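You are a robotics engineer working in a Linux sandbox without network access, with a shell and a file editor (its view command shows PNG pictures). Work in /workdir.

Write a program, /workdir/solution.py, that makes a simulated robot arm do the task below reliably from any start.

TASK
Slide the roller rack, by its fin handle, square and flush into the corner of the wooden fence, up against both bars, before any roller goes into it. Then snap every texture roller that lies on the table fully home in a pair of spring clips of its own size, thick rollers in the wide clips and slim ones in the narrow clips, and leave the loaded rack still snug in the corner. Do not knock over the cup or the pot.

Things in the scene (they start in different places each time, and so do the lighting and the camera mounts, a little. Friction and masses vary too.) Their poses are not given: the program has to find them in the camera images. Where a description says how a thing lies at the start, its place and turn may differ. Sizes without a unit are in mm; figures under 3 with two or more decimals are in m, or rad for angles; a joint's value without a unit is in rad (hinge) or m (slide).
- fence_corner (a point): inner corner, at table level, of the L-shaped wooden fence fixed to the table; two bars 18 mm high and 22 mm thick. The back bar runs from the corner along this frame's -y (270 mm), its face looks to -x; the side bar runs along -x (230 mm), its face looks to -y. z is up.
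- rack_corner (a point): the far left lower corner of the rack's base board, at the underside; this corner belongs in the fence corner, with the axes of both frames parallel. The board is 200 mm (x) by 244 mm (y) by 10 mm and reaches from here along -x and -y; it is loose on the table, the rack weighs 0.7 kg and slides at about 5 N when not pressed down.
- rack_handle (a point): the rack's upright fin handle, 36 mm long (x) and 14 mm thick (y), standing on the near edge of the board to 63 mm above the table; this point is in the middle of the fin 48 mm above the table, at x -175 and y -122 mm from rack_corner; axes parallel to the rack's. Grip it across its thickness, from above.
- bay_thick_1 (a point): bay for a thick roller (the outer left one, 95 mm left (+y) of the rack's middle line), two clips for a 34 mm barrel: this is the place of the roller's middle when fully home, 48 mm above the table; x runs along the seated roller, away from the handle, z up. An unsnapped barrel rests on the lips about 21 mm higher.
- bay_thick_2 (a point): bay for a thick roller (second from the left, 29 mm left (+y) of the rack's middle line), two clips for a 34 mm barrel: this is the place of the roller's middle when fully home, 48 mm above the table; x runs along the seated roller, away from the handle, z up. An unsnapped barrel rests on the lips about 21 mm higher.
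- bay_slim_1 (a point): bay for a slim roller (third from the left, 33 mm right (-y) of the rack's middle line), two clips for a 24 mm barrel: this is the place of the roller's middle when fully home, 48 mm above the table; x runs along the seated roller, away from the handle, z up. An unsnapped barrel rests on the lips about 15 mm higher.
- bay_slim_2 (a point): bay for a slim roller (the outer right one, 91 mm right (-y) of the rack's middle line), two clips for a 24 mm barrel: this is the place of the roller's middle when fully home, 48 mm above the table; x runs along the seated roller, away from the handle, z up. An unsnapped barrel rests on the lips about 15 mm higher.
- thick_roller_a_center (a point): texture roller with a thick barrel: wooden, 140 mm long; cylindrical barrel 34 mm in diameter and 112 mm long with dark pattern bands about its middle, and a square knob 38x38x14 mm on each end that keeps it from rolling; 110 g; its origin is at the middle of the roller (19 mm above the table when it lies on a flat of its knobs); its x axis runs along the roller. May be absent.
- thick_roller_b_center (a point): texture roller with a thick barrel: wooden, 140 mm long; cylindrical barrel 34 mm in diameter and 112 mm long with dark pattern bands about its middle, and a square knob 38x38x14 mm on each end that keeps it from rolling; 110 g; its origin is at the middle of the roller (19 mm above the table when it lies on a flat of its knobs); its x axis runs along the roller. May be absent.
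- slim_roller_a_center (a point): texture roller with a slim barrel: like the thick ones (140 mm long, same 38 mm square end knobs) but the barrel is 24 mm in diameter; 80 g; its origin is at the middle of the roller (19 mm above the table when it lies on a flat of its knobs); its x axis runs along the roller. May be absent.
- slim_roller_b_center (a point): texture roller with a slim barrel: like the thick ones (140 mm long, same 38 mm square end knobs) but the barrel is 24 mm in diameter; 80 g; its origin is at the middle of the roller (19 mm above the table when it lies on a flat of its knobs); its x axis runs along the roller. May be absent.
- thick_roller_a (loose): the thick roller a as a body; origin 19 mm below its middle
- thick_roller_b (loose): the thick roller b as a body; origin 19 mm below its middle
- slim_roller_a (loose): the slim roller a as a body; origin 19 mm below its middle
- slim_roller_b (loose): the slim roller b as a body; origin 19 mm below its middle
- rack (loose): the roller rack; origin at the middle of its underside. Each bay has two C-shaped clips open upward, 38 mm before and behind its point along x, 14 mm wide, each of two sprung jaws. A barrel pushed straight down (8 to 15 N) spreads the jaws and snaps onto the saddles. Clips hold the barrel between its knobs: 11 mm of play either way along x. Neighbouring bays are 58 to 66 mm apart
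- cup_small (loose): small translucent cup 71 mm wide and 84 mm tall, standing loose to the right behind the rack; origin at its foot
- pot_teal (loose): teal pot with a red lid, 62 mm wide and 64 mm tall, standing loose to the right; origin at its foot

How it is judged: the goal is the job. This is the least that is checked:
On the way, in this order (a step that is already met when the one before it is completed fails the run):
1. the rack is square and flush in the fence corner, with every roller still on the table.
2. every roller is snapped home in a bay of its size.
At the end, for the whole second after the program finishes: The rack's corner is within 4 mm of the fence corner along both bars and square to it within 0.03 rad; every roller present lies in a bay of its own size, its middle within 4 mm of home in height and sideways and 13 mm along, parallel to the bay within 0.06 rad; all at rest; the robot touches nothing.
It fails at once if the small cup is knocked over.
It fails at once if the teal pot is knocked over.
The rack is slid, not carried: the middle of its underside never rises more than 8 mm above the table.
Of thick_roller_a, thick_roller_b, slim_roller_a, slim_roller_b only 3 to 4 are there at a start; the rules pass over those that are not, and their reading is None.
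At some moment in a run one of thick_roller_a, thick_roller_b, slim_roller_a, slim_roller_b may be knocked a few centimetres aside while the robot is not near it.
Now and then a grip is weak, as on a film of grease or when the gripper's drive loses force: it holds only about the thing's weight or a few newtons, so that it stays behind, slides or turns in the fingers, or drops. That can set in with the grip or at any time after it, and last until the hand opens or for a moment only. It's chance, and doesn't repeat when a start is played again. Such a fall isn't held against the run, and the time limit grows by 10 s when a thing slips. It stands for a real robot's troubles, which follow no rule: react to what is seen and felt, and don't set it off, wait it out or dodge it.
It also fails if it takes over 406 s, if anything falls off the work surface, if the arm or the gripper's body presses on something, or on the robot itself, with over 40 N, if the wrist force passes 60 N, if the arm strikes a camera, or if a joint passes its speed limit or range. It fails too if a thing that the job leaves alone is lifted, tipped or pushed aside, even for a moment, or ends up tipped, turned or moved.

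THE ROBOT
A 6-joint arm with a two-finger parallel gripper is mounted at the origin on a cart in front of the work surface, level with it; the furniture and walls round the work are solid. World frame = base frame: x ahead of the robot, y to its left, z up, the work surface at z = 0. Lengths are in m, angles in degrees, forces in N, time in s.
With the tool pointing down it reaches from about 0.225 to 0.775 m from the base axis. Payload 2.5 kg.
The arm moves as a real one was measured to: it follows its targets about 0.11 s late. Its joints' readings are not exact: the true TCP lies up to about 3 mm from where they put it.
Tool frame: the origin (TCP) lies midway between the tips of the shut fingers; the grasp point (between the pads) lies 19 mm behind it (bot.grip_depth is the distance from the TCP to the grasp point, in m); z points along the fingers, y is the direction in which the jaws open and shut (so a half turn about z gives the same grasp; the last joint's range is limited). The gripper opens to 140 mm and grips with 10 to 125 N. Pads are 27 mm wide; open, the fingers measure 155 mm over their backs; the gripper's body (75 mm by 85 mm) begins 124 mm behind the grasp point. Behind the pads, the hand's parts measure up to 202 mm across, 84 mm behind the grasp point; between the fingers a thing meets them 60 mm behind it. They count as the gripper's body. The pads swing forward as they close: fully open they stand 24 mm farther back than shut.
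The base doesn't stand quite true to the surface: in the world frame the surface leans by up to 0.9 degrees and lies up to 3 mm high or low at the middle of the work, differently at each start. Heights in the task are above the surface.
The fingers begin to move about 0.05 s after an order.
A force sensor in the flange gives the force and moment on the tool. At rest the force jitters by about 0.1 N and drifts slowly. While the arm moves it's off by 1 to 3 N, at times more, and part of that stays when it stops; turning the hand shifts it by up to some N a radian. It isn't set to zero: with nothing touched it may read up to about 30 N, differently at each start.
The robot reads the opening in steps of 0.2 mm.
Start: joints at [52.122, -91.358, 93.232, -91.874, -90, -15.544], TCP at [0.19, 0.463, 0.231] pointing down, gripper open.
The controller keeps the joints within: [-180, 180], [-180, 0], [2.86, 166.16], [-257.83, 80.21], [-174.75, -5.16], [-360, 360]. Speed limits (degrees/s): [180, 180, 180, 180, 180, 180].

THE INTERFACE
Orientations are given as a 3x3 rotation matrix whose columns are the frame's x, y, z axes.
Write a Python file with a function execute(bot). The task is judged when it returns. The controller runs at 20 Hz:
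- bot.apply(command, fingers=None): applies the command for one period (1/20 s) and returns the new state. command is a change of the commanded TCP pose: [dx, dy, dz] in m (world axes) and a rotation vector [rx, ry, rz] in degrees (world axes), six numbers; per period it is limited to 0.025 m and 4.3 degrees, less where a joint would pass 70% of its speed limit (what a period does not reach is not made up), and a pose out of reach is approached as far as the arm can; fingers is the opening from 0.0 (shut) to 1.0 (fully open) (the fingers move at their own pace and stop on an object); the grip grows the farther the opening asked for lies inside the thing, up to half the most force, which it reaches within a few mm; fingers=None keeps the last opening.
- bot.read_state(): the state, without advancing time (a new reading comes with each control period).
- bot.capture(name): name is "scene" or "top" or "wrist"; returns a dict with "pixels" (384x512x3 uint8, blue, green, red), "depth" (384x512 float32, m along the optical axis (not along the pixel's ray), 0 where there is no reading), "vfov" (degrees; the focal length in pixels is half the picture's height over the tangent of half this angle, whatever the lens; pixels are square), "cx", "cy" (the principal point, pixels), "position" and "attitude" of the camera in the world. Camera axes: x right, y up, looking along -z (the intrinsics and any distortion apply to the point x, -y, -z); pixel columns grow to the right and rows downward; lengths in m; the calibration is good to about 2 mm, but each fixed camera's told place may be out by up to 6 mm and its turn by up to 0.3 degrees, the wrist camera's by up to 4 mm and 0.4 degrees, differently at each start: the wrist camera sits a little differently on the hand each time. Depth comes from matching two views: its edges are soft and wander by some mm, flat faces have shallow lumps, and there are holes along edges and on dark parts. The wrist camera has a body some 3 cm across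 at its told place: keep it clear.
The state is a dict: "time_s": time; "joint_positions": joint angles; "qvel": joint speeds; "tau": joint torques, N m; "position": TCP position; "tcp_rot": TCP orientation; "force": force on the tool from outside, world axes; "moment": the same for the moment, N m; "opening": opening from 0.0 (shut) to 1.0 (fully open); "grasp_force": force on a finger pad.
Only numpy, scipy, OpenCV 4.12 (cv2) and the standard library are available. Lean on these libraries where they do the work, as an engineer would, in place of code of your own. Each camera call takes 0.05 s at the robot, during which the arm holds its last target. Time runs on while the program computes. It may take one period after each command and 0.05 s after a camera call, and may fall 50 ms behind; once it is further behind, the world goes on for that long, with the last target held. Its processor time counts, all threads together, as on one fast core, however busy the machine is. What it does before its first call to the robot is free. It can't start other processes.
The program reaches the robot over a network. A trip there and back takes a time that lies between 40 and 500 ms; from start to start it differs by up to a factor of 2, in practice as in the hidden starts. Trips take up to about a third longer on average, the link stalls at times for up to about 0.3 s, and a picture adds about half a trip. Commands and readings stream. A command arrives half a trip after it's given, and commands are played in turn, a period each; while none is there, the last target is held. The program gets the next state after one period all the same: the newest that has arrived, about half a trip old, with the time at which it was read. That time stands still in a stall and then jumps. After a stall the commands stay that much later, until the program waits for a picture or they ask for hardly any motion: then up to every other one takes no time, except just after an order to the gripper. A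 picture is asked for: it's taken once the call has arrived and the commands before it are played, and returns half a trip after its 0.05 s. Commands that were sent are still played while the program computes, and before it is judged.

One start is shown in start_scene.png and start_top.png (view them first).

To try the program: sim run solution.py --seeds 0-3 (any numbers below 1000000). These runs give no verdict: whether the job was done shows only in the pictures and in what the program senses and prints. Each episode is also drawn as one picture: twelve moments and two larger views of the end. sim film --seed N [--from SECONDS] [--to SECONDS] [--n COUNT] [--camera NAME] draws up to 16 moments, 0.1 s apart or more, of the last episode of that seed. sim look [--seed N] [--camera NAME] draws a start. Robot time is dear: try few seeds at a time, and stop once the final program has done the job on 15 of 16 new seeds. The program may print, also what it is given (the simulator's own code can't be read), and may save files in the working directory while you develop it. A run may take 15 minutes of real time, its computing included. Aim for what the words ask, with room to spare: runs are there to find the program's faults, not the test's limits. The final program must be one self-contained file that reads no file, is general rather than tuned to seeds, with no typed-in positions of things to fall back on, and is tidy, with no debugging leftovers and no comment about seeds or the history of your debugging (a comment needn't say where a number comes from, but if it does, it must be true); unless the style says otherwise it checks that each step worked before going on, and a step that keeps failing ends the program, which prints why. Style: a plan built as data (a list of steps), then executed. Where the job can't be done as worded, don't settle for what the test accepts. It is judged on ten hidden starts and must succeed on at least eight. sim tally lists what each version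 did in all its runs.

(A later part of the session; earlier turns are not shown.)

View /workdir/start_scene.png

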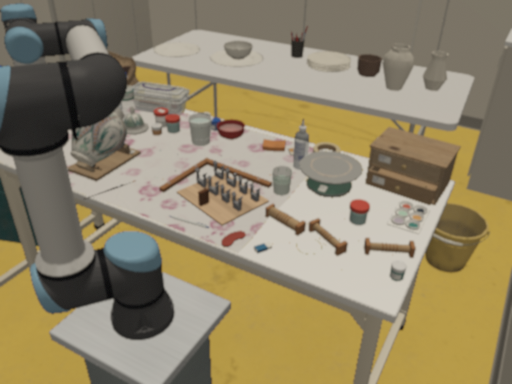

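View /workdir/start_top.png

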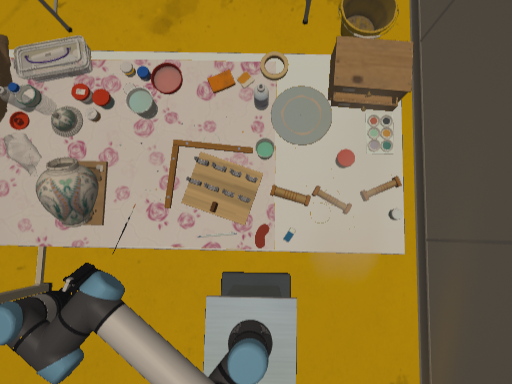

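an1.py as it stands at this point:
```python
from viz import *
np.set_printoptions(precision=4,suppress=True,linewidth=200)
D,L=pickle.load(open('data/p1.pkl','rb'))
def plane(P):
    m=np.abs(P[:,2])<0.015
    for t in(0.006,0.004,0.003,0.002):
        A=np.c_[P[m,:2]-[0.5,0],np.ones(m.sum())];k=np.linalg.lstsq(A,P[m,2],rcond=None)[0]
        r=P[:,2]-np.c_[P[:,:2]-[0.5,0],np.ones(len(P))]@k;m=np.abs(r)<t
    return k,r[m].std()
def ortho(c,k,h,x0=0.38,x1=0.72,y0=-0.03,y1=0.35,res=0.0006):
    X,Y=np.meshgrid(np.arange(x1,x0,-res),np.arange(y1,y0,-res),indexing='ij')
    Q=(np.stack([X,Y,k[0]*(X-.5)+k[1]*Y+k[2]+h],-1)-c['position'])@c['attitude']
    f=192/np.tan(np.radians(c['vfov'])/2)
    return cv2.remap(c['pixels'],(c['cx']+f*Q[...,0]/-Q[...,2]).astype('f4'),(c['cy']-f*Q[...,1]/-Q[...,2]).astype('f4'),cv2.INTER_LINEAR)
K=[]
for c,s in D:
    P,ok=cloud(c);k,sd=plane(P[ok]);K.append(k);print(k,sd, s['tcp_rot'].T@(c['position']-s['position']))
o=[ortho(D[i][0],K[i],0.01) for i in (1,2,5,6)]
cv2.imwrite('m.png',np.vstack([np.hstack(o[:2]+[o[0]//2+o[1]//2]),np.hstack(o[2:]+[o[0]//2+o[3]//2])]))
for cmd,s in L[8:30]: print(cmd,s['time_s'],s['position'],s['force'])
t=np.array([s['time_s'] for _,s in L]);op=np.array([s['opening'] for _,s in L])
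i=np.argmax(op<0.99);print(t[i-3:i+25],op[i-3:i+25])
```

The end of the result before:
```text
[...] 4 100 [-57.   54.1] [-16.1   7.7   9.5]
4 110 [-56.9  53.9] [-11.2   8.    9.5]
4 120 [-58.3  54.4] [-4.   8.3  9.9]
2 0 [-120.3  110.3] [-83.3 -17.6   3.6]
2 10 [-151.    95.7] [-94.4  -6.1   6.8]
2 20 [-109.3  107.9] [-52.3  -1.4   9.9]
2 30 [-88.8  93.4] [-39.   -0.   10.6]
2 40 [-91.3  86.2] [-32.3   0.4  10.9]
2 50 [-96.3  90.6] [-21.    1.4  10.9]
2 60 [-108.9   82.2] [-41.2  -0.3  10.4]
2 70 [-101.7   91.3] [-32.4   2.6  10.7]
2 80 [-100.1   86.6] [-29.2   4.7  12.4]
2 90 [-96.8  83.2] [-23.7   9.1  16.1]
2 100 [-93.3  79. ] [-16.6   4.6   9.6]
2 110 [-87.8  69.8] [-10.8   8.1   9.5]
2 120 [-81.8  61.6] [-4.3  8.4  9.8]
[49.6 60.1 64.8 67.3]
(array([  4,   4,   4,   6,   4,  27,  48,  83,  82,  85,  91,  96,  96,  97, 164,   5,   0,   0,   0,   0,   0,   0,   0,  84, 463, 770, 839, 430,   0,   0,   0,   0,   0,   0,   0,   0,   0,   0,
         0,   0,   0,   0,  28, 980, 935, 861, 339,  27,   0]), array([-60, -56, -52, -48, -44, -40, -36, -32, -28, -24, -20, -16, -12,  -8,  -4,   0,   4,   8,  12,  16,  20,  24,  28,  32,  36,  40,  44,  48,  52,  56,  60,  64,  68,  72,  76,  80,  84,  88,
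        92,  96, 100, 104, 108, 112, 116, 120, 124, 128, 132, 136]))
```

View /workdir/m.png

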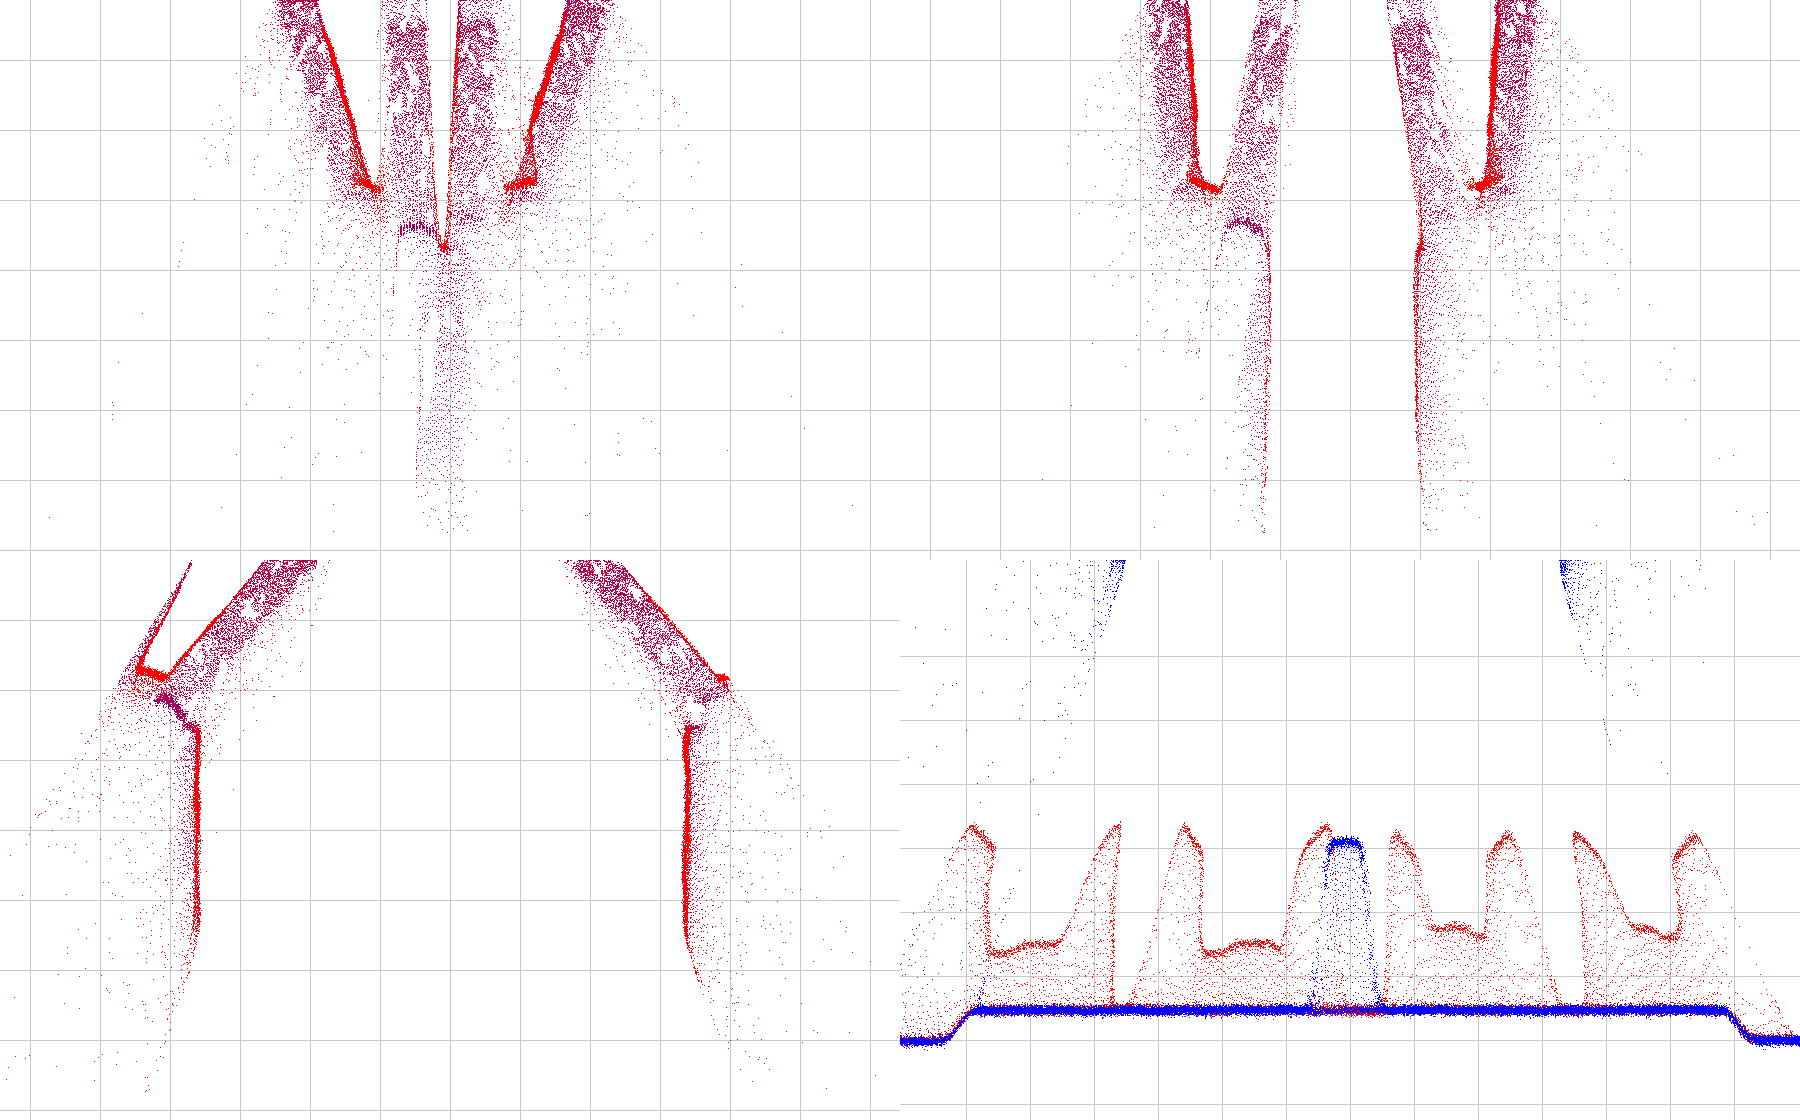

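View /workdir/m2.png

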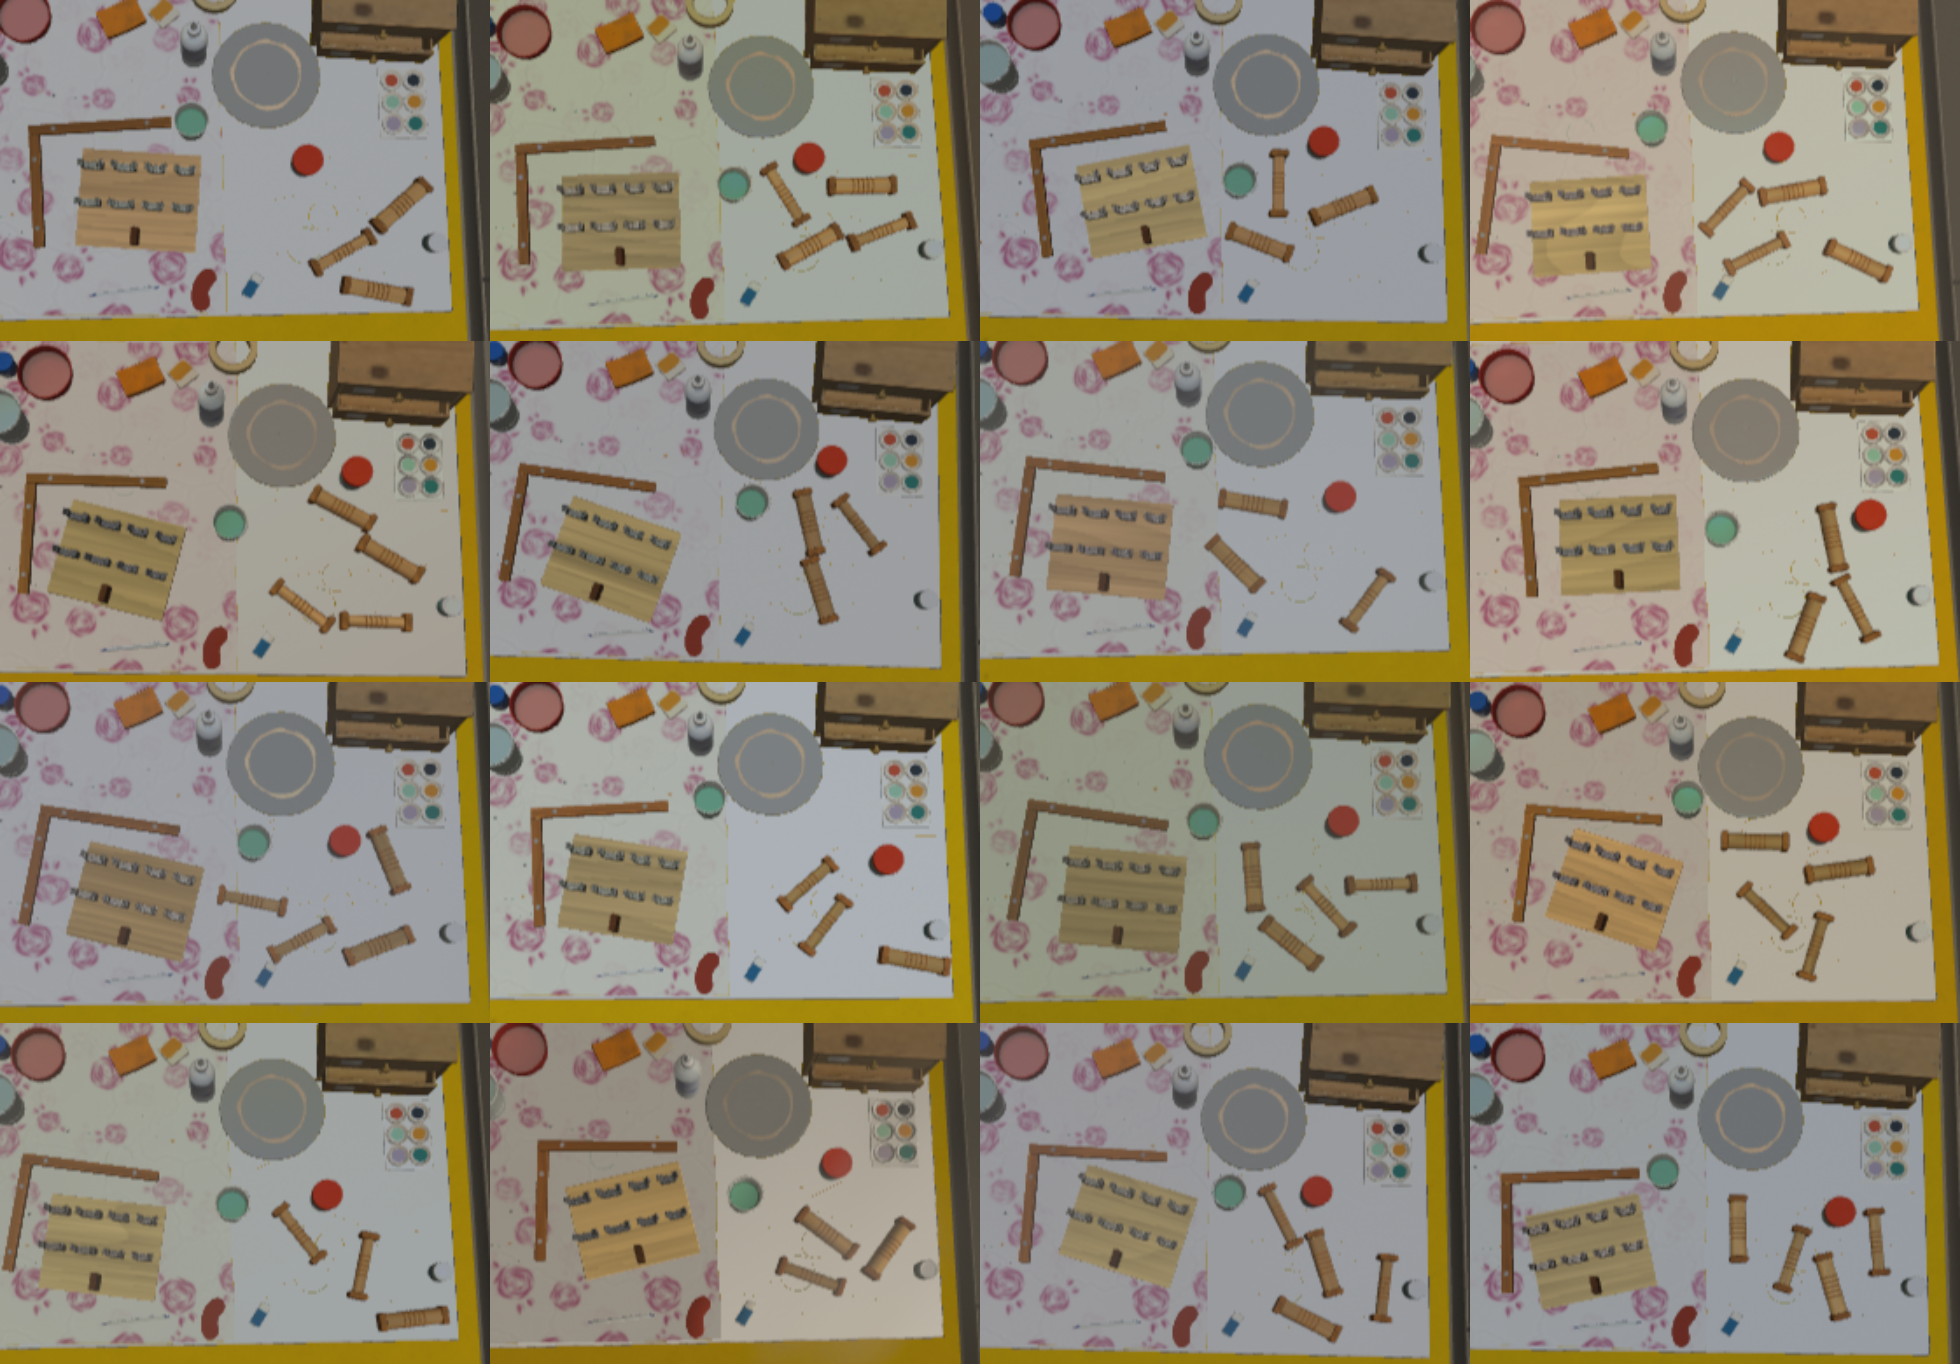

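```bash
cd /workdir; mkdir -p src; cat > src/a_head.py <<'E'
"""Slide the roller rack into the fence corner, then snap every roller into a bay of its size.

The job is a list of steps (build_plan), each with an action and a check, run by run_plan.
The top camera finds things roughly; the wrist camera, calibrated on the rack, measures them;
contacts are made by feel. Lengths are in m, angles in rad, forces in N. Poses are given in a
table frame: the world frame, tilted and shifted so that the work surface is z = 0.
"""
from collections import namedtuple
from dataclasses import dataclass

import cv2
import numpy as np
from scipy.ndimage import gaussian_filter1d
from scipy.optimize import least_squares
from scipy.spatial.transform import Rotation

# Rectangles are (x0, x1, y0, y1) in the frame of fence_corner or rack_corner.
FENCE_BARS = [(0.0, 0.022, -0.270, 0.0), (-0.230, 0.0, 0.0, 0.022)]
FENCE_HEIGHT = 0.018
BOARD = (-0.200, 0.0, -0.244, 0.0)
BOARD_HEIGHT = 0.010
RACK_MIDDLE = (-0.100, -0.122)
FIN = (-0.193, -0.157, -0.129, -0.115)
FIN_MIDDLE = (-0.175, -0.122)
FIN_GRIP_HEIGHT = 0.048
FIN_THICKNESS = 0.014

THICK, SLIM = 0.017, 0.012          # barrel radii
HALF_LENGTH, HALF_BARREL, HALF_KNOB = 0.070, 0.056, 0.019
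Bay = namedtuple("Bay", "name radius xy lip_rise")
BAYS = [Bay("bay_thick_1", THICK, (-0.070, -0.027), 0.021),
        Bay("bay_thick_2", THICK, (-0.070, -0.093), 0.021),
        Bay("bay_slim_1", SLIM, (-0.070, -0.155), 0.015),
        Bay("bay_slim_2", SLIM, (-0.070, -0.213), 0.015)]
HOME_HEIGHT = 0.048
CLIPS = [(b.xy[0] + dx - 0.007, b.xy[0] + dx + 0.007,
          b.xy[1] - b.radius - 0.006, b.xy[1] + b.radius + 0.006)
         for b in BAYS for dx in (-0.038, 0.038)]

PERIOD = 0.05
FULL_OPENING = 0.140
REACH = (0.27, 0.765)
WORK_AREA = (0.20, 0.86, -0.70, 0.50)
LOOK_HEIGHT = 0.200                 # TCP heights
HOVER_HEIGHT = 0.125
CARRY_HEIGHT = 0.105
UP = np.array([0.0, 0.0, 1.0])


class StepFailed(Exception):
    """An action did not work; the step may be tried again."""


# ---------------------------------------------------------------- geometry

def wrap(angle, period=2 * np.pi):
    return (angle + period / 2) % period - period / 2


def rot2(angle):
    c, s = np.cos(angle), np.sin(angle)
    return np.array([[c, -s], [s, c]])


def axes(yaw, pitch=0.0):
    """Frame whose x axis has this heading and rises by pitch, with y level."""
    return Rotation.from_euler("ZY", [yaw, -pitch]).as_matrix()


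def tool_down(yaw, pitch=0.0):
    return axes(yaw, pitch) @ np.diag([1.0, -1.0, -1.0])


def grow(rect, margin):
    return rect[0] - margin, rect[1] + margin, rect[2] - margin, rect[3] + margin


def inside(points, rect):
    x, y = points[..., 0], points[..., 1]
    return (x > rect[0]) & (x < rect[1]) & (y > rect[2]) & (y < rect[3])


def corners(rect):
    return np.array([(x, y) for x in rect[:2] for y in rect[2:]])


@dataclass
class Pose:
    """Place and turn of a frame on the table."""
    xy: np.ndarray
    yaw: float

    def to_table(self, local):
        return np.asarray(local) @ rot2(self.yaw).T + self.xy

    def to_local(self, points):
        return (np.asarray(points)[..., :2] - self.xy) @ rot2(self.yaw)


@dataclass
class Roller:
    middle: np.ndarray
    yaw: float
    pitch: float = 0.0
    radius: float = THICK

    def to_local(self, points):
        return (points - self.middle) @ axes(self.yaw, self.pitch)

    def facing(self, yaw):
        """The same roller, its axis pointing to the end that is nearer to this heading."""
        flipped = abs(wrap(self.yaw - yaw)) > np.pi / 2
        return Roller(self.middle, yaw + wrap(self.yaw - yaw, np.pi),
                      -self.pitch if flipped else self.pitch, self.radius)


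E
cat > src/b_vision.py <<'E'
# ---------------------------------------------------------------- vision

class View:
    """A picture as points in the table frame. Points at or above `ceiling` are the robot's own."""

    def __init__(self, shot, position, attitude, ceiling, depth_scale=1.0):
        self.pixels, self.position, self.attitude = shot["pixels"], position, attitude
        depth = shot["depth"] * depth_scale
        self.focal = depth.shape[0] / 2 / np.tan(np.radians(shot["vfov"]) / 2)
        self.principal = np.array([shot["cx"], shot["cy"]])
        v, u = np.indices(depth.shape)
        rays = np.stack([(u - shot["cx"]) / self.focal, (shot["cy"] - v) / self.focal,
                         -np.ones(depth.shape)], -1)
        self.points = (rays * depth[..., None]) @ attitude.T + position
        robot = ((depth > 0) & (self.points[..., 2] > ceiling)).astype(np.uint8)
        self.valid = (depth > 0) & (cv2.dilate(robot, np.ones((13, 13), np.uint8)) == 0)
        hue, saturation, value = cv2.split(cv2.cvtColor(self.pixels, cv2.COLOR_BGR2HSV))
        self.wood = self.valid & (hue >= 6) & (hue <= 28) & (saturation > 75) & (value > 25)
        self.plane = self._fit_table()
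        self.height = self.points[..., 2] - self.table_z(self.points)

    def _fit_table(self):
        """Plane (dz/dx, dz/dy, z0) through the lowest large level near z = 0."""
        p = self.points[::3, ::3][self.valid[::3, ::3]]
        p = p[(np.abs(p[:, 2]) < 0.03) & inside(p, WORK_AREA)]
        if len(p) < 500:
            return np.zeros(3)
        design = np.c_[p[:, :2], np.ones(len(p))]
        keep = np.abs(p[:, 2] - np.percentile(p[:, 2], 15)) < 0.005
        for _ in range(8):
            plane = np.linalg.lstsq(design[keep], p[keep, 2], rcond=None)[0]
            error = np.abs(p[:, 2] - design @ plane)
            keep = error < max(3.5 * np.median(error[keep]), 0.002)
        return plane

    def table_z(self, points):
        return np.asarray(points)[..., :2] @ self.plane[:2] + self.plane[2]

    def sample(self, image, xy, height):
        """Values of an image where these places, at this height above the table, appear."""
        local = (np.dstack([xy, self.table_z(xy) + height]) - self.position) @ self.attitude
        uv = self.principal + self.focal * local[..., :2] * [1, -1] / -local[..., 2:]
        return cv2.remap(image.astype(np.float32), uv.astype(np.float32), None, cv2.INTER_LINEAR,
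                         borderMode=cv2.BORDER_CONSTANT, borderValue=[np.nan] * 3)


class Grid:
    """Square cells over a rectangle of the table, for maps as seen from straight above."""

    def __init__(self, area, cell):
        self.origin, self.cell = np.array([area[0], area[2]]), cell
        self.shape = (int((area[1] - area[0]) / cell) + 1, int((area[3] - area[2]) / cell) + 1)
        self.xy = self.origin + cell * np.stack(np.indices(self.shape), -1)

    def index(self, points):
        return np.rint((points[..., :2] - self.origin) / self.cell).astype(int)

    def height_map(self, view, mask):
        """Greatest height in each cell with pinholes filled; -1 where nothing is seen."""
        ij = self.index(view.points[mask])
        keep = ((ij >= 0) & (ij < self.shape)).all(1)
        top = np.full(self.shape, -1.0, np.float32)
        np.maximum.at(top, tuple(ij[keep].T), view.height[mask][keep].astype(np.float32))
        filled = cv2.morphologyEx(top, cv2.MORPH_CLOSE, np.ones((3, 3), np.uint8))
        return np.where(top > -1, top, filled)

    def correlate(self, layers, yaws):
        """Best score and yaw per cell for a template of (map, [(rectangles, weight), ...])."""
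        radius = max(np.linalg.norm(corners(r), axis=1).max()
                     for _, parts in layers for rects, _ in parts for r in rects)
        n = int(radius / self.cell) + 1
        offsets = (np.stack(np.indices((2 * n + 1, 2 * n + 1)), -1) - n) * self.cell
        scores = np.zeros((len(yaws),) + self.shape, np.float32)
        for score, yaw in zip(scores, yaws):
            local = offsets @ rot2(yaw)
            for image, parts in layers:
                kernel = np.zeros(offsets.shape[:2], np.float32)
                for rects, weight in parts:
                    part = np.any([inside(local, r) for r in rects], 0) & (kernel == 0)
                    kernel[part] = weight / part.sum()
                score += cv2.filter2D(image.astype(np.float32), -1, kernel,
                                      borderType=cv2.BORDER_CONSTANT)
        return scores.max(0), np.asarray(yaws)[scores.argmax(0)]


def around(xy, half):
    return grow((xy[0], xy[0], xy[1], xy[1]), half)


def match_frame(view, template, guess):
    """Rough pose of the fence or the rack: near a guess, or anywhere in the work area."""
    if guess is None:
        grid, yaws = Grid(WORK_AREA, 0.004), np.radians(np.arange(-44, 45, 2.0))
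    else:
        grid = Grid(around(guess.to_table(RACK_MIDDLE), 0.26), 0.0025)
        yaws = guess.yaw + np.radians(np.arange(-4, 4.1, 1.0))
    mx, my = RACK_MIDDLE
    layers = [(image, [([np.subtract(r, (mx, mx, my, my)) for r in rects], weight)
                       for rects, weight in parts])
              for image, parts in template(grid.height_map(view, view.valid))]
    score, yaw = grid.correlate(layers, yaws)
    best = np.unravel_index(score.argmax(), grid.shape)
    return Pose(grid.xy[best] - rot2(yaw[best]) @ RACK_MIDDLE, yaw[best]), score[best]


def level(heights, height, spread):
    return np.exp(-((heights - height) / spread) ** 2)


def fence_template(heights):
    flanks = [grow(bar, 0.012) for bar in FENCE_BARS]
    return [(level(heights, FENCE_HEIGHT, 0.007), [(FENCE_BARS, 1.0), (flanks, -1.0)])]


def rack_template(heights):
    uprights = CLIPS + [FIN]
    return [(level(heights, BOARD_HEIGHT, 0.005), [([BOARD], 0.5), ([grow(BOARD, 0.012)], -0.5)]),
            (heights > 0.024, [(uprights, 0.5), ([grow(r, 0.010) for r in uprights], -0.5)])]


def fit_outline(view, pose, rects, height):
    """Refine a pose on the colour edges where flat boxes of this height meet the bare table.

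    Returns the pose and the ratio of the size seen to the true size."""
    starts = []
    for x0, x1, y0, y1 in rects:
        for y in np.arange(y0 + 0.012, y1 - 0.008, 0.010):
            starts += [(x0, y, -1, 0), (x1, y, 1, 0)]
        for x in np.arange(x0 + 0.012, x1 - 0.008, 0.010):
            starts += [(x, y0, 0, -1), (x, y1, 0, 1)]
    local, local_normal = np.hsplit(np.array(starts), 2)
    heights = np.where(view.valid, view.height, 1.0)
    heights = cv2.medianBlur(heights.astype(np.float32), 5)
    for search in (0.006, 0.003):
        spots, normal = pose.to_table(local), local_normal @ rot2(pose.yaw).T
        side_seen = ((view.position[:2] - spots) * normal).sum(1) > 0
        edge_height = np.where(side_seen, 0.0, height)[:, None]
        within = view.sample(heights, (spots - 0.009 * normal)[:, None], height)[:, 0]
        beyond = view.sample(heights, (spots + 0.010 * normal)[:, None], edge_height)[:, 0]
        usable = (np.abs(within - height) < 0.004) & (np.abs(beyond) < 0.004)
        across = np.arange(-search, search + 1e-6, 0.0002)
        line = spots[:, None] + across[:, None] * normal[:, None]
        tangent = normal[:, None, ::-1] * [1, -1]
        profile = np.mean([view.sample(view.pixels, line + s * tangent, edge_height)
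                           for s in np.linspace(-0.004, 0.004, 7)], 0)
        slope = np.linalg.norm(gaussian_filter1d(np.nan_to_num(profile), 3, 1, order=1), axis=2)
        usable &= np.isfinite(profile).all((1, 2)) & (slope.max(1) > 0.7)
        if np.abs(local_normal[usable]).sum(0).min() < 5:
            raise StepFailed("too little of an outline is in sight")
        found = (spots + across[slope.argmax(1), None] * normal)[usable]

        def misfit(q, found=found, usable=usable):
            seen = Pose(q[:2], q[2]).to_local(found)
            return ((seen - local[usable]) * local_normal[usable]).sum(1)

        fit = least_squares(misfit, [*pose.xy, pose.yaw], loss="cauchy", f_scale=0.0006)
        pose = Pose(fit.x[:2], fit.x[2])
    if np.median(np.abs(fit.fun)) > 0.0015:
        raise StepFailed("an outline does not fit its model")
    stretch = ((local - RACK_MIDDLE) * local_normal).sum(1)[usable]
    return pose, 1 + np.median(fit.fun / stretch)


def locate(view, name, template, guess=None):
    pose, score = match_frame(view, template, guess)
    if score < 0.25:
        raise StepFailed(f"the {name} is not in sight")
    return pose


def measure_fence(view, guess):
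    rough = locate(view, "fence", fence_template, guess)
    return fit_outline(view, rough, FENCE_BARS, FENCE_HEIGHT)[0]


def measure_rack(view, guess):
    rough, score = match_frame(view, rack_template, guess)
    if score < 0.45:
        rough = locate(view, "rack", rack_template)
        rough = locate(view, "rack", rack_template, rough)
    return fit_outline(view, rough, [BOARD], BOARD_HEIGHT)


def fit_barrel(points, roller, gap=0.0):
    """Fit the roller's axis to points on top of its barrel, leaving out `gap` about its middle."""
    for band in (0.010, 0.004):
        local = roller.to_local(points)
        off_surface = np.hypot(local[:, 1], local[:, 2]) - roller.radius
        on = local[(np.abs(local[:, 0]) < HALF_BARREL - 0.007) & (np.abs(local[:, 0]) >= gap)
                   & (np.abs(off_surface) < band) & (local[:, 2] > 0.5 * roller.radius)]
        if len(on) < 40:
            return None
        on = on[::len(on) // 500 + 1]

        def misfit(q, on=on, radius=roller.radius):
            return np.hypot(on[:, 1] - q[0] - q[2] * on[:, 0],
                            on[:, 2] - q[1] - q[3] * on[:, 0]) - radius

        q = least_squares(misfit, np.zeros(4), loss="soft_l1", f_scale=0.001).x
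        roller = Roller(roller.middle + axes(roller.yaw, roller.pitch) @ [0, q[0], q[1]],
                        roller.yaw + np.arctan(q[2]), roller.pitch + np.arctan(q[3]), roller.radius)
    return roller


def fit_roller(view, mask, xy, yaw):
    """Size and pose in space of the roller whose outline was matched at this place and turn."""
    points = view.points[mask]
    along, across = Pose(xy, yaw).to_local(points).T
    crest = (np.abs(along) < 0.048) & (np.abs(across) < 0.005)
    if crest.sum() < 20:
        return None
    line = least_squares(lambda q: q[0] + q[1] * along[crest] - points[crest, 2],
                         [np.median(points[crest, 2]), 0.0], loss="soft_l1", f_scale=0.001).x
    upper = ((np.abs(along) < 0.028) & (np.abs(across) < 0.023)
             & (points[:, 2] > line[0] + line[1] * along - 0.008))
    if upper.sum() < 20:
        return None
    radius = THICK if np.ptp(np.percentile(across[upper], [3, 97])) > 0.0235 else SLIM
    pitch = np.arctan(line[1])
    rough = Roller(np.r_[xy, line[0]] - radius * axes(yaw, pitch)[:, 2], yaw, pitch, radius)
    return fit_barrel(points, rough) or rough


def find_rollers(view, area, cell, fence, rack):
    """Rollers in an area: bars of their outline among the raised wood that is not fence or fin."""
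    mask = view.wood & (view.height > 0.020) & (view.height < 0.130)
    mask &= ~inside(rack.to_local(view.points), grow(FIN, 0.006)) | (view.height > 0.068)
    for bar in FENCE_BARS:
        mask &= ~inside(fence.to_local(view.points), grow(bar, 0.006)) | (view.height > 0.030)
    grid = Grid(area, cell)
    solid = (grid.height_map(view, mask) > 0).astype(np.uint8)
    solid = cv2.morphologyEx(solid, cv2.MORPH_OPEN, np.ones((3, 3), np.uint8))
    core = [(-HALF_LENGTH, HALF_LENGTH, -0.009, 0.009)]
    knobs = [(x, x + 0.014, -0.018, 0.018) for x in (-HALF_LENGTH, HALF_BARREL)]
    ends = [(x, x + 0.010, -0.018, 0.018) for x in (-HALF_LENGTH - 0.010, HALF_LENGTH)]
    flanks = [(-0.052, 0.052, y, y + 0.010) for y in (-0.030, 0.020)]
    parts = [(knobs, 0.3), (core, 0.7), (ends, -0.2), (flanks, -0.8)]
    score, yaws = grid.correlate([(solid, parts)], np.radians(np.arange(-90, 90, 4.0)))
    rollers = []
    while score.max() > 0.62:
        best = np.unravel_index(score.argmax(), grid.shape)
        xy, yaw = grid.xy[best], yaws[best]
        score[inside(Pose(xy, yaw).to_local(grid.xy), (-0.105, 0.105, -0.022, 0.022))] = 0
        roller = fit_roller(view, mask, xy, yaw)
        if roller is not None:
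            rollers.append(roller)
    return rollers


E
cat > t1.py <<'E'
import pickle,time
exec(open('src/a_head.py').read()+open('src/b_vision.py').read())
np.set_printoptions(precision=4,suppress=True,linewidth=200)
D,L=pickle.load(open('data/p1.pkl','rb'))
def V(i):
    c,s=D[i]; return View(c,c['position'],c['attitude'],s['position'][2]-0.01 if i else 0.3)
t=time.time();v=V(0);print(v.plane,time.time()-t)
f,sc=match_frame(v,fence_template,None);print(f,sc,time.time()-t)
r,sc=match_frame(v,rack_template,None);print(r,sc,time.time()-t)
for x in find_rollers(v,WORK_AREA,0.004,f,r):print(x)
print(time.time()-t)
for i in (1,2,5,6):
    t=time.time();v=V(i);print(i,v.plane)
    print(match_frame(v,fence_template,f),match_frame(v,rack_template,r))
    try: print(' F',measure_fence(v,f))
    except StepFailed as e: print(e)
    rr=measure_rack(v,r);print(' R',rr,rr[0].to_table(RACK_MIDDLE),time.time()-t)
    l=rr[0].to_local(v.points)[v.valid&(v.height>0.05)&(v.height<0.07)]
    print([np.median(l[inside(l,b),0]) for b in [(-.05,-.01,-.25,0),(-.13,-.09,-.25,0),(-.2,-.15,-.25,0)]])
for i in (7,8,9):
    t=time.time();v=V(i);print(i,v.plane)
    for x in find_rollers(v,around(D[i][1]['position'],0.24),0.002,f,r):print(x,x.middle[2]-v.table_z(x.middle))
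    print(time.time()-t)
E
python3 t1.py
cat > probe2.py <<'E'
import pickle,numpy as np
def execute(bot):
    c=bot.capture('top')
    pickle.dump(c,open('data/top_%d.pkl'%(abs(int(c['cx']*1e5))),'wb'))
E
sim run probe2.py --seeds 7-18 | tail -3
```

```text
[-0.0111  0.0022  0.0092] 0.15709757804870605
Pose(xy=array([0.674 , 0.3427]), yaw=np.float64(0.13962634015954636)) 0.42018315 1.4986493587493896
Pose(xy=array([0.63  , 0.2667]), yaw=np.float64(0.13962634015954636)) 0.41327995 3.2346549034118652
Roller(middle=array([ 0.486 , -0.3163,  0.0245]), yaw=np.float64(-1.5182032731128754), pitch=np.float64(0.02039977468213623), radius=0.012)
Roller(middle=array([ 0.8326, -0.3325,  0.032 ]), yaw=np.float64(1.5863176794535045), pitch=np.float64(0.02209103956126679), radius=0.017)
Roller(middle=array([ 0.5528, -0.1243,  0.0237]), yaw=np.float64(-1.0681352568844817), pitch=np.float64(0.07756218136737505), radius=0.012)
Roller(middle=array([ 0.4843, -0.4354,  0.0175]), yaw=np.float64(-1.0554156690449898), pitch=np.float64(-0.0399067500716843), radius=0.012)
Roller(middle=array([ 0.6458, -0.2647,  0.0147]), yaw=np.float64(-0.4295824507110734), pitch=np.float64(0.020299232833224077), radius=0.012)
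4.235218286514282
1 [-0.0133 -0.0001  0.0106]
(Pose(xy=array([0.6718, 0.3405]), yaw=np.float64(0.17453292519943295)), np.float32(0.5760668)) (Pose(xy=array([0.6349, 0.2603]), yaw=np.float64(0.12217304763960307)), np.float32(0.6302202))
 F Pose(xy=array([0.6728, 0.3406]), yaw=np.float64(0.1711151035651707))
 R (Pose(xy=array([0.6386, 0.2612]), yaw=np.float64(0.12666552569497522)), np.float64(0.9962446250343975)) [0.5548 0.1275] 1.1324608325958252
[np.float64(-0.03594237347438064), np.float64(-0.11135610222115774), np.float64(-0.1706090614545933)]
2 [-0.0136 -0.0003  0.0104]
(Pose(xy=array([0.6014, 0.3238]), yaw=np.float64(0.12217304763960307)), np.float32(0.3208826)) (Pose(xy=array([0.6349, 0.2603]), yaw=np.float64(0.12217304763960307)), np.float32(0.65207076))
too little of an outline is in sight
 R (Pose(xy=array([0.6408, 0.2604]), yaw=np.float64(0.1256706310803206)), np.float64(0.9989912135788253)) [0.5568 0.1269] 1.1005170345306396
[np.float64(-0.03870524966138547), np.float64(-0.11333331296880722), np.float64(-0.17222499453296425)]
5 [-0.0132 -0.0046  0.0113]
(Pose(xy=array([0.6743, 0.333 ]), yaw=np.float64(0.17453292519943295)), np.float32(0.7631594)) (Pose(xy=array([0.6374, 0.2528]), yaw=np.float64(0.12217304763960307)), np.float32(0.6311276))
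 F Pose(xy=array([0.6736, 0.3348]), yaw=np.float64(0.172671037619391))
 R (Pose(xy=array([0.6387, 0.2563]), yaw=np.float64(0.12558730086969705)), np.float64(0.9957054279348931)) [0.5548 0.1227] 1.109590768814087
[np.float64(-0.03568042579172555), np.float64(-0.1103462817124805), np.float64(-0.1717061491308023)]
6 [-0.0085 -0.0045  0.0089]
(Pose(xy=array([0.6793, 0.3355]), yaw=np.float64(0.17453292519943295)), np.float32(0.72816193)) (Pose(xy=array([0.6425, 0.2567]), yaw=np.float64(0.13962634015954636)), np.float32(0.6089181))
 F Pose(xy=array([0.6791, 0.336 ]), yaw=np.float64(0.17218106047597057))
 R (Pose(xy=array([0.6474, 0.2551]), yaw=np.float64(0.1263827993318202)), np.float64(0.997984289502383)) [0.5636 0.1214] 1.085524082183838
[np.float64(-0.037348973611567034), np.float64(-0.11313248241844917), np.float64(-0.17540914268747598)]
7 [-0.015   0.0001  0.0113]
Roller(middle=array([ 0.4922, -0.3181,  0.0222]), yaw=np.float64(-1.5038013380165274), pitch=np.float64(0.002068710644781629), radius=0.017) 0.018305115770885734
Roller(middle=array([ 0.549 , -0.1243,  0.0213]), yaw=np.float64(-1.0183796794166808), pitch=np.float64(-0.017064024682506434), radius=0.017) 0.018225924728533745
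Roller(middle=array([ 0.4923, -0.4457,  0.0223]), yaw=np.float64(-0.9786196137494833), pitch=np.float64(-0.0072775002093686675), radius=0.012) 0.01843826048048855
0.9215710163116455
8 [-0.0105 -0.0011  0.0084]
Roller(middle=array([ 0.4982, -0.314 ,  0.0222]), yaw=np.float64(-1.4941227048246923), pitch=np.float64(0.0018526660859956598), radius=0.017) 0.018605390471107226
Roller(middle=array([ 0.4973, -0.4445,  0.0225]), yaw=np.float64(-0.9653516866688552), pitch=np.float64(0.0014064218834192105), radius=0.012) 0.01873668461860758
0.8171577453613281
9 [-0.0138  0.0016  0.0105]
Roller(middle=array([ 0.5528, -0.1213,  0.0211]), yaw=np.float64(-1.002478178940929), pitch=np.float64(-0.008303635333285049), radius=0.017) 0.01839851740526143
0.8024001121520996
seed 18: ran (2.27 s)
  peaks (forces smoothed over 0.04 s; joint_speed as a share of its limit): {'wrist_N': 0.02, 'joint_speed': 0.0}
12 run
```

```bash
cd /workdir; sed -i 's/(-0.070, -0\.\(027\|093\|155\|213\))/(-0.075, -0.\1)/' src/a_head.py; python3 - <<'E'
s=open('src/b_vision.py').read()
a=s.index("        offsets = (np.stack(np.indices((2 * n + 1");b=s.index("        return scores.max(0)")
s=s[:a]+'''        offsets = (np.stack(np.indices((2 * n + 1, 2 * n + 1)), -1) - n) * self.cell
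        scores = np.zeros((len(yaws),) + self.shape, np.float32)
        for image, parts in layers:
            image, kernel = image.astype(np.float32), np.zeros(offsets.shape[:2], np.float32)
            for rects, weight in parts:
                part = np.any([inside(offsets, r) for r in rects], 0) & (kernel == 0)
                kernel[part] = weight / part.sum()
            for score, yaw in zip(scores, yaws):
                turn = cv2.getRotationMatrix2D((n, n), np.degrees(yaw), 1.0)
                score += cv2.filter2D(image, -1, cv2.warpAffine(kernel, turn, kernel.shape),
                                      borderType=cv2.BORDER_CONSTANT)
'''+s[b:]
s=s.replace("around(guess.to_table(RACK_MIDDLE), 0.26), 0.0025)","around(guess.to_table(RACK_MIDDLE), 0.20), 0.0025)").replace("np.arange(-4, 4.1, 1.0)","np.arange(-3, 3.1, 1.0)")
open('src/b_vision.py','w').write(s)
E
cat > t2.py <<'E'
import pickle,time,glob
exec(open('src/a_head.py').read()+open('src/b_vision.py').read())
cv2.setNumThreads(1)
np.set_printoptions(precision=3,suppress=True,linewidth=200)
ims=[]
for fn in sorted(glob.glob('data/top_*.pkl')):
    c=pickle.load(open(fn,'rb'));t=time.process_time()
    v=View(c,c['position'],c['attitude'],0.3)
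    f,s1=match_frame(v,fence_template,None);r,s2=match_frame(v,rack_template,None)
    R=find_rollers(v,WORK_AREA,0.004,f,r)
    print(v.plane,f.xy,round(f.yaw,2),s1,f.to_local(r.xy),round(r.yaw-f.yaw,2),s2,len(R),time.process_time()-t)
    im=cv2.resize(c['pixels'],None,fx=2,fy=2)
    def px(xy,h): 
        l=(np.c_[xy,v.table_z(xy)+h]-v.position)@v.attitude; return np.rint(2*(v.principal+v.focal*l[:,:2]*[1,-1]/-l[:,2:])).astype(np.int32)
    for P,rs,h in [(f,FENCE_BARS,.018),(r,[BOARD],.01)]+[(Pose(x.middle[:2],x.yaw),[(-.07,.07,-.019,.019)],.03) for x in R]:
        for q in rs: cv2.polylines(im,[px(P.to_table(corners(q)[[0,1,3,2]]),h)],True,(255,0,0))
    ims.append(im[150:530,270:860])
cv2.imwrite('m.png',np.vstack([np.hstack(ims[i:i+3]) for i in range(0,12,3)]))
E
python3 t2.py
```

View /workdir/m.png

```text
[ 0.013  0.007 -0.01 ] [0.704 0.303] -0.07 0.440379 [-0.017 -0.087] -0.24 0.35959193 5 4.501913732
Traceback (most recent call last):
  File "/workdir/t2.py", line 18, in <module>
    cv2.imwrite('m.png',np.vstack([np.hstack(ims[i:i+3]) for i in range(0,12,3)]))
                                   ~~~~~~~~~^^^^^^^^^^^^
ValueError: need at least one array to concatenate
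```

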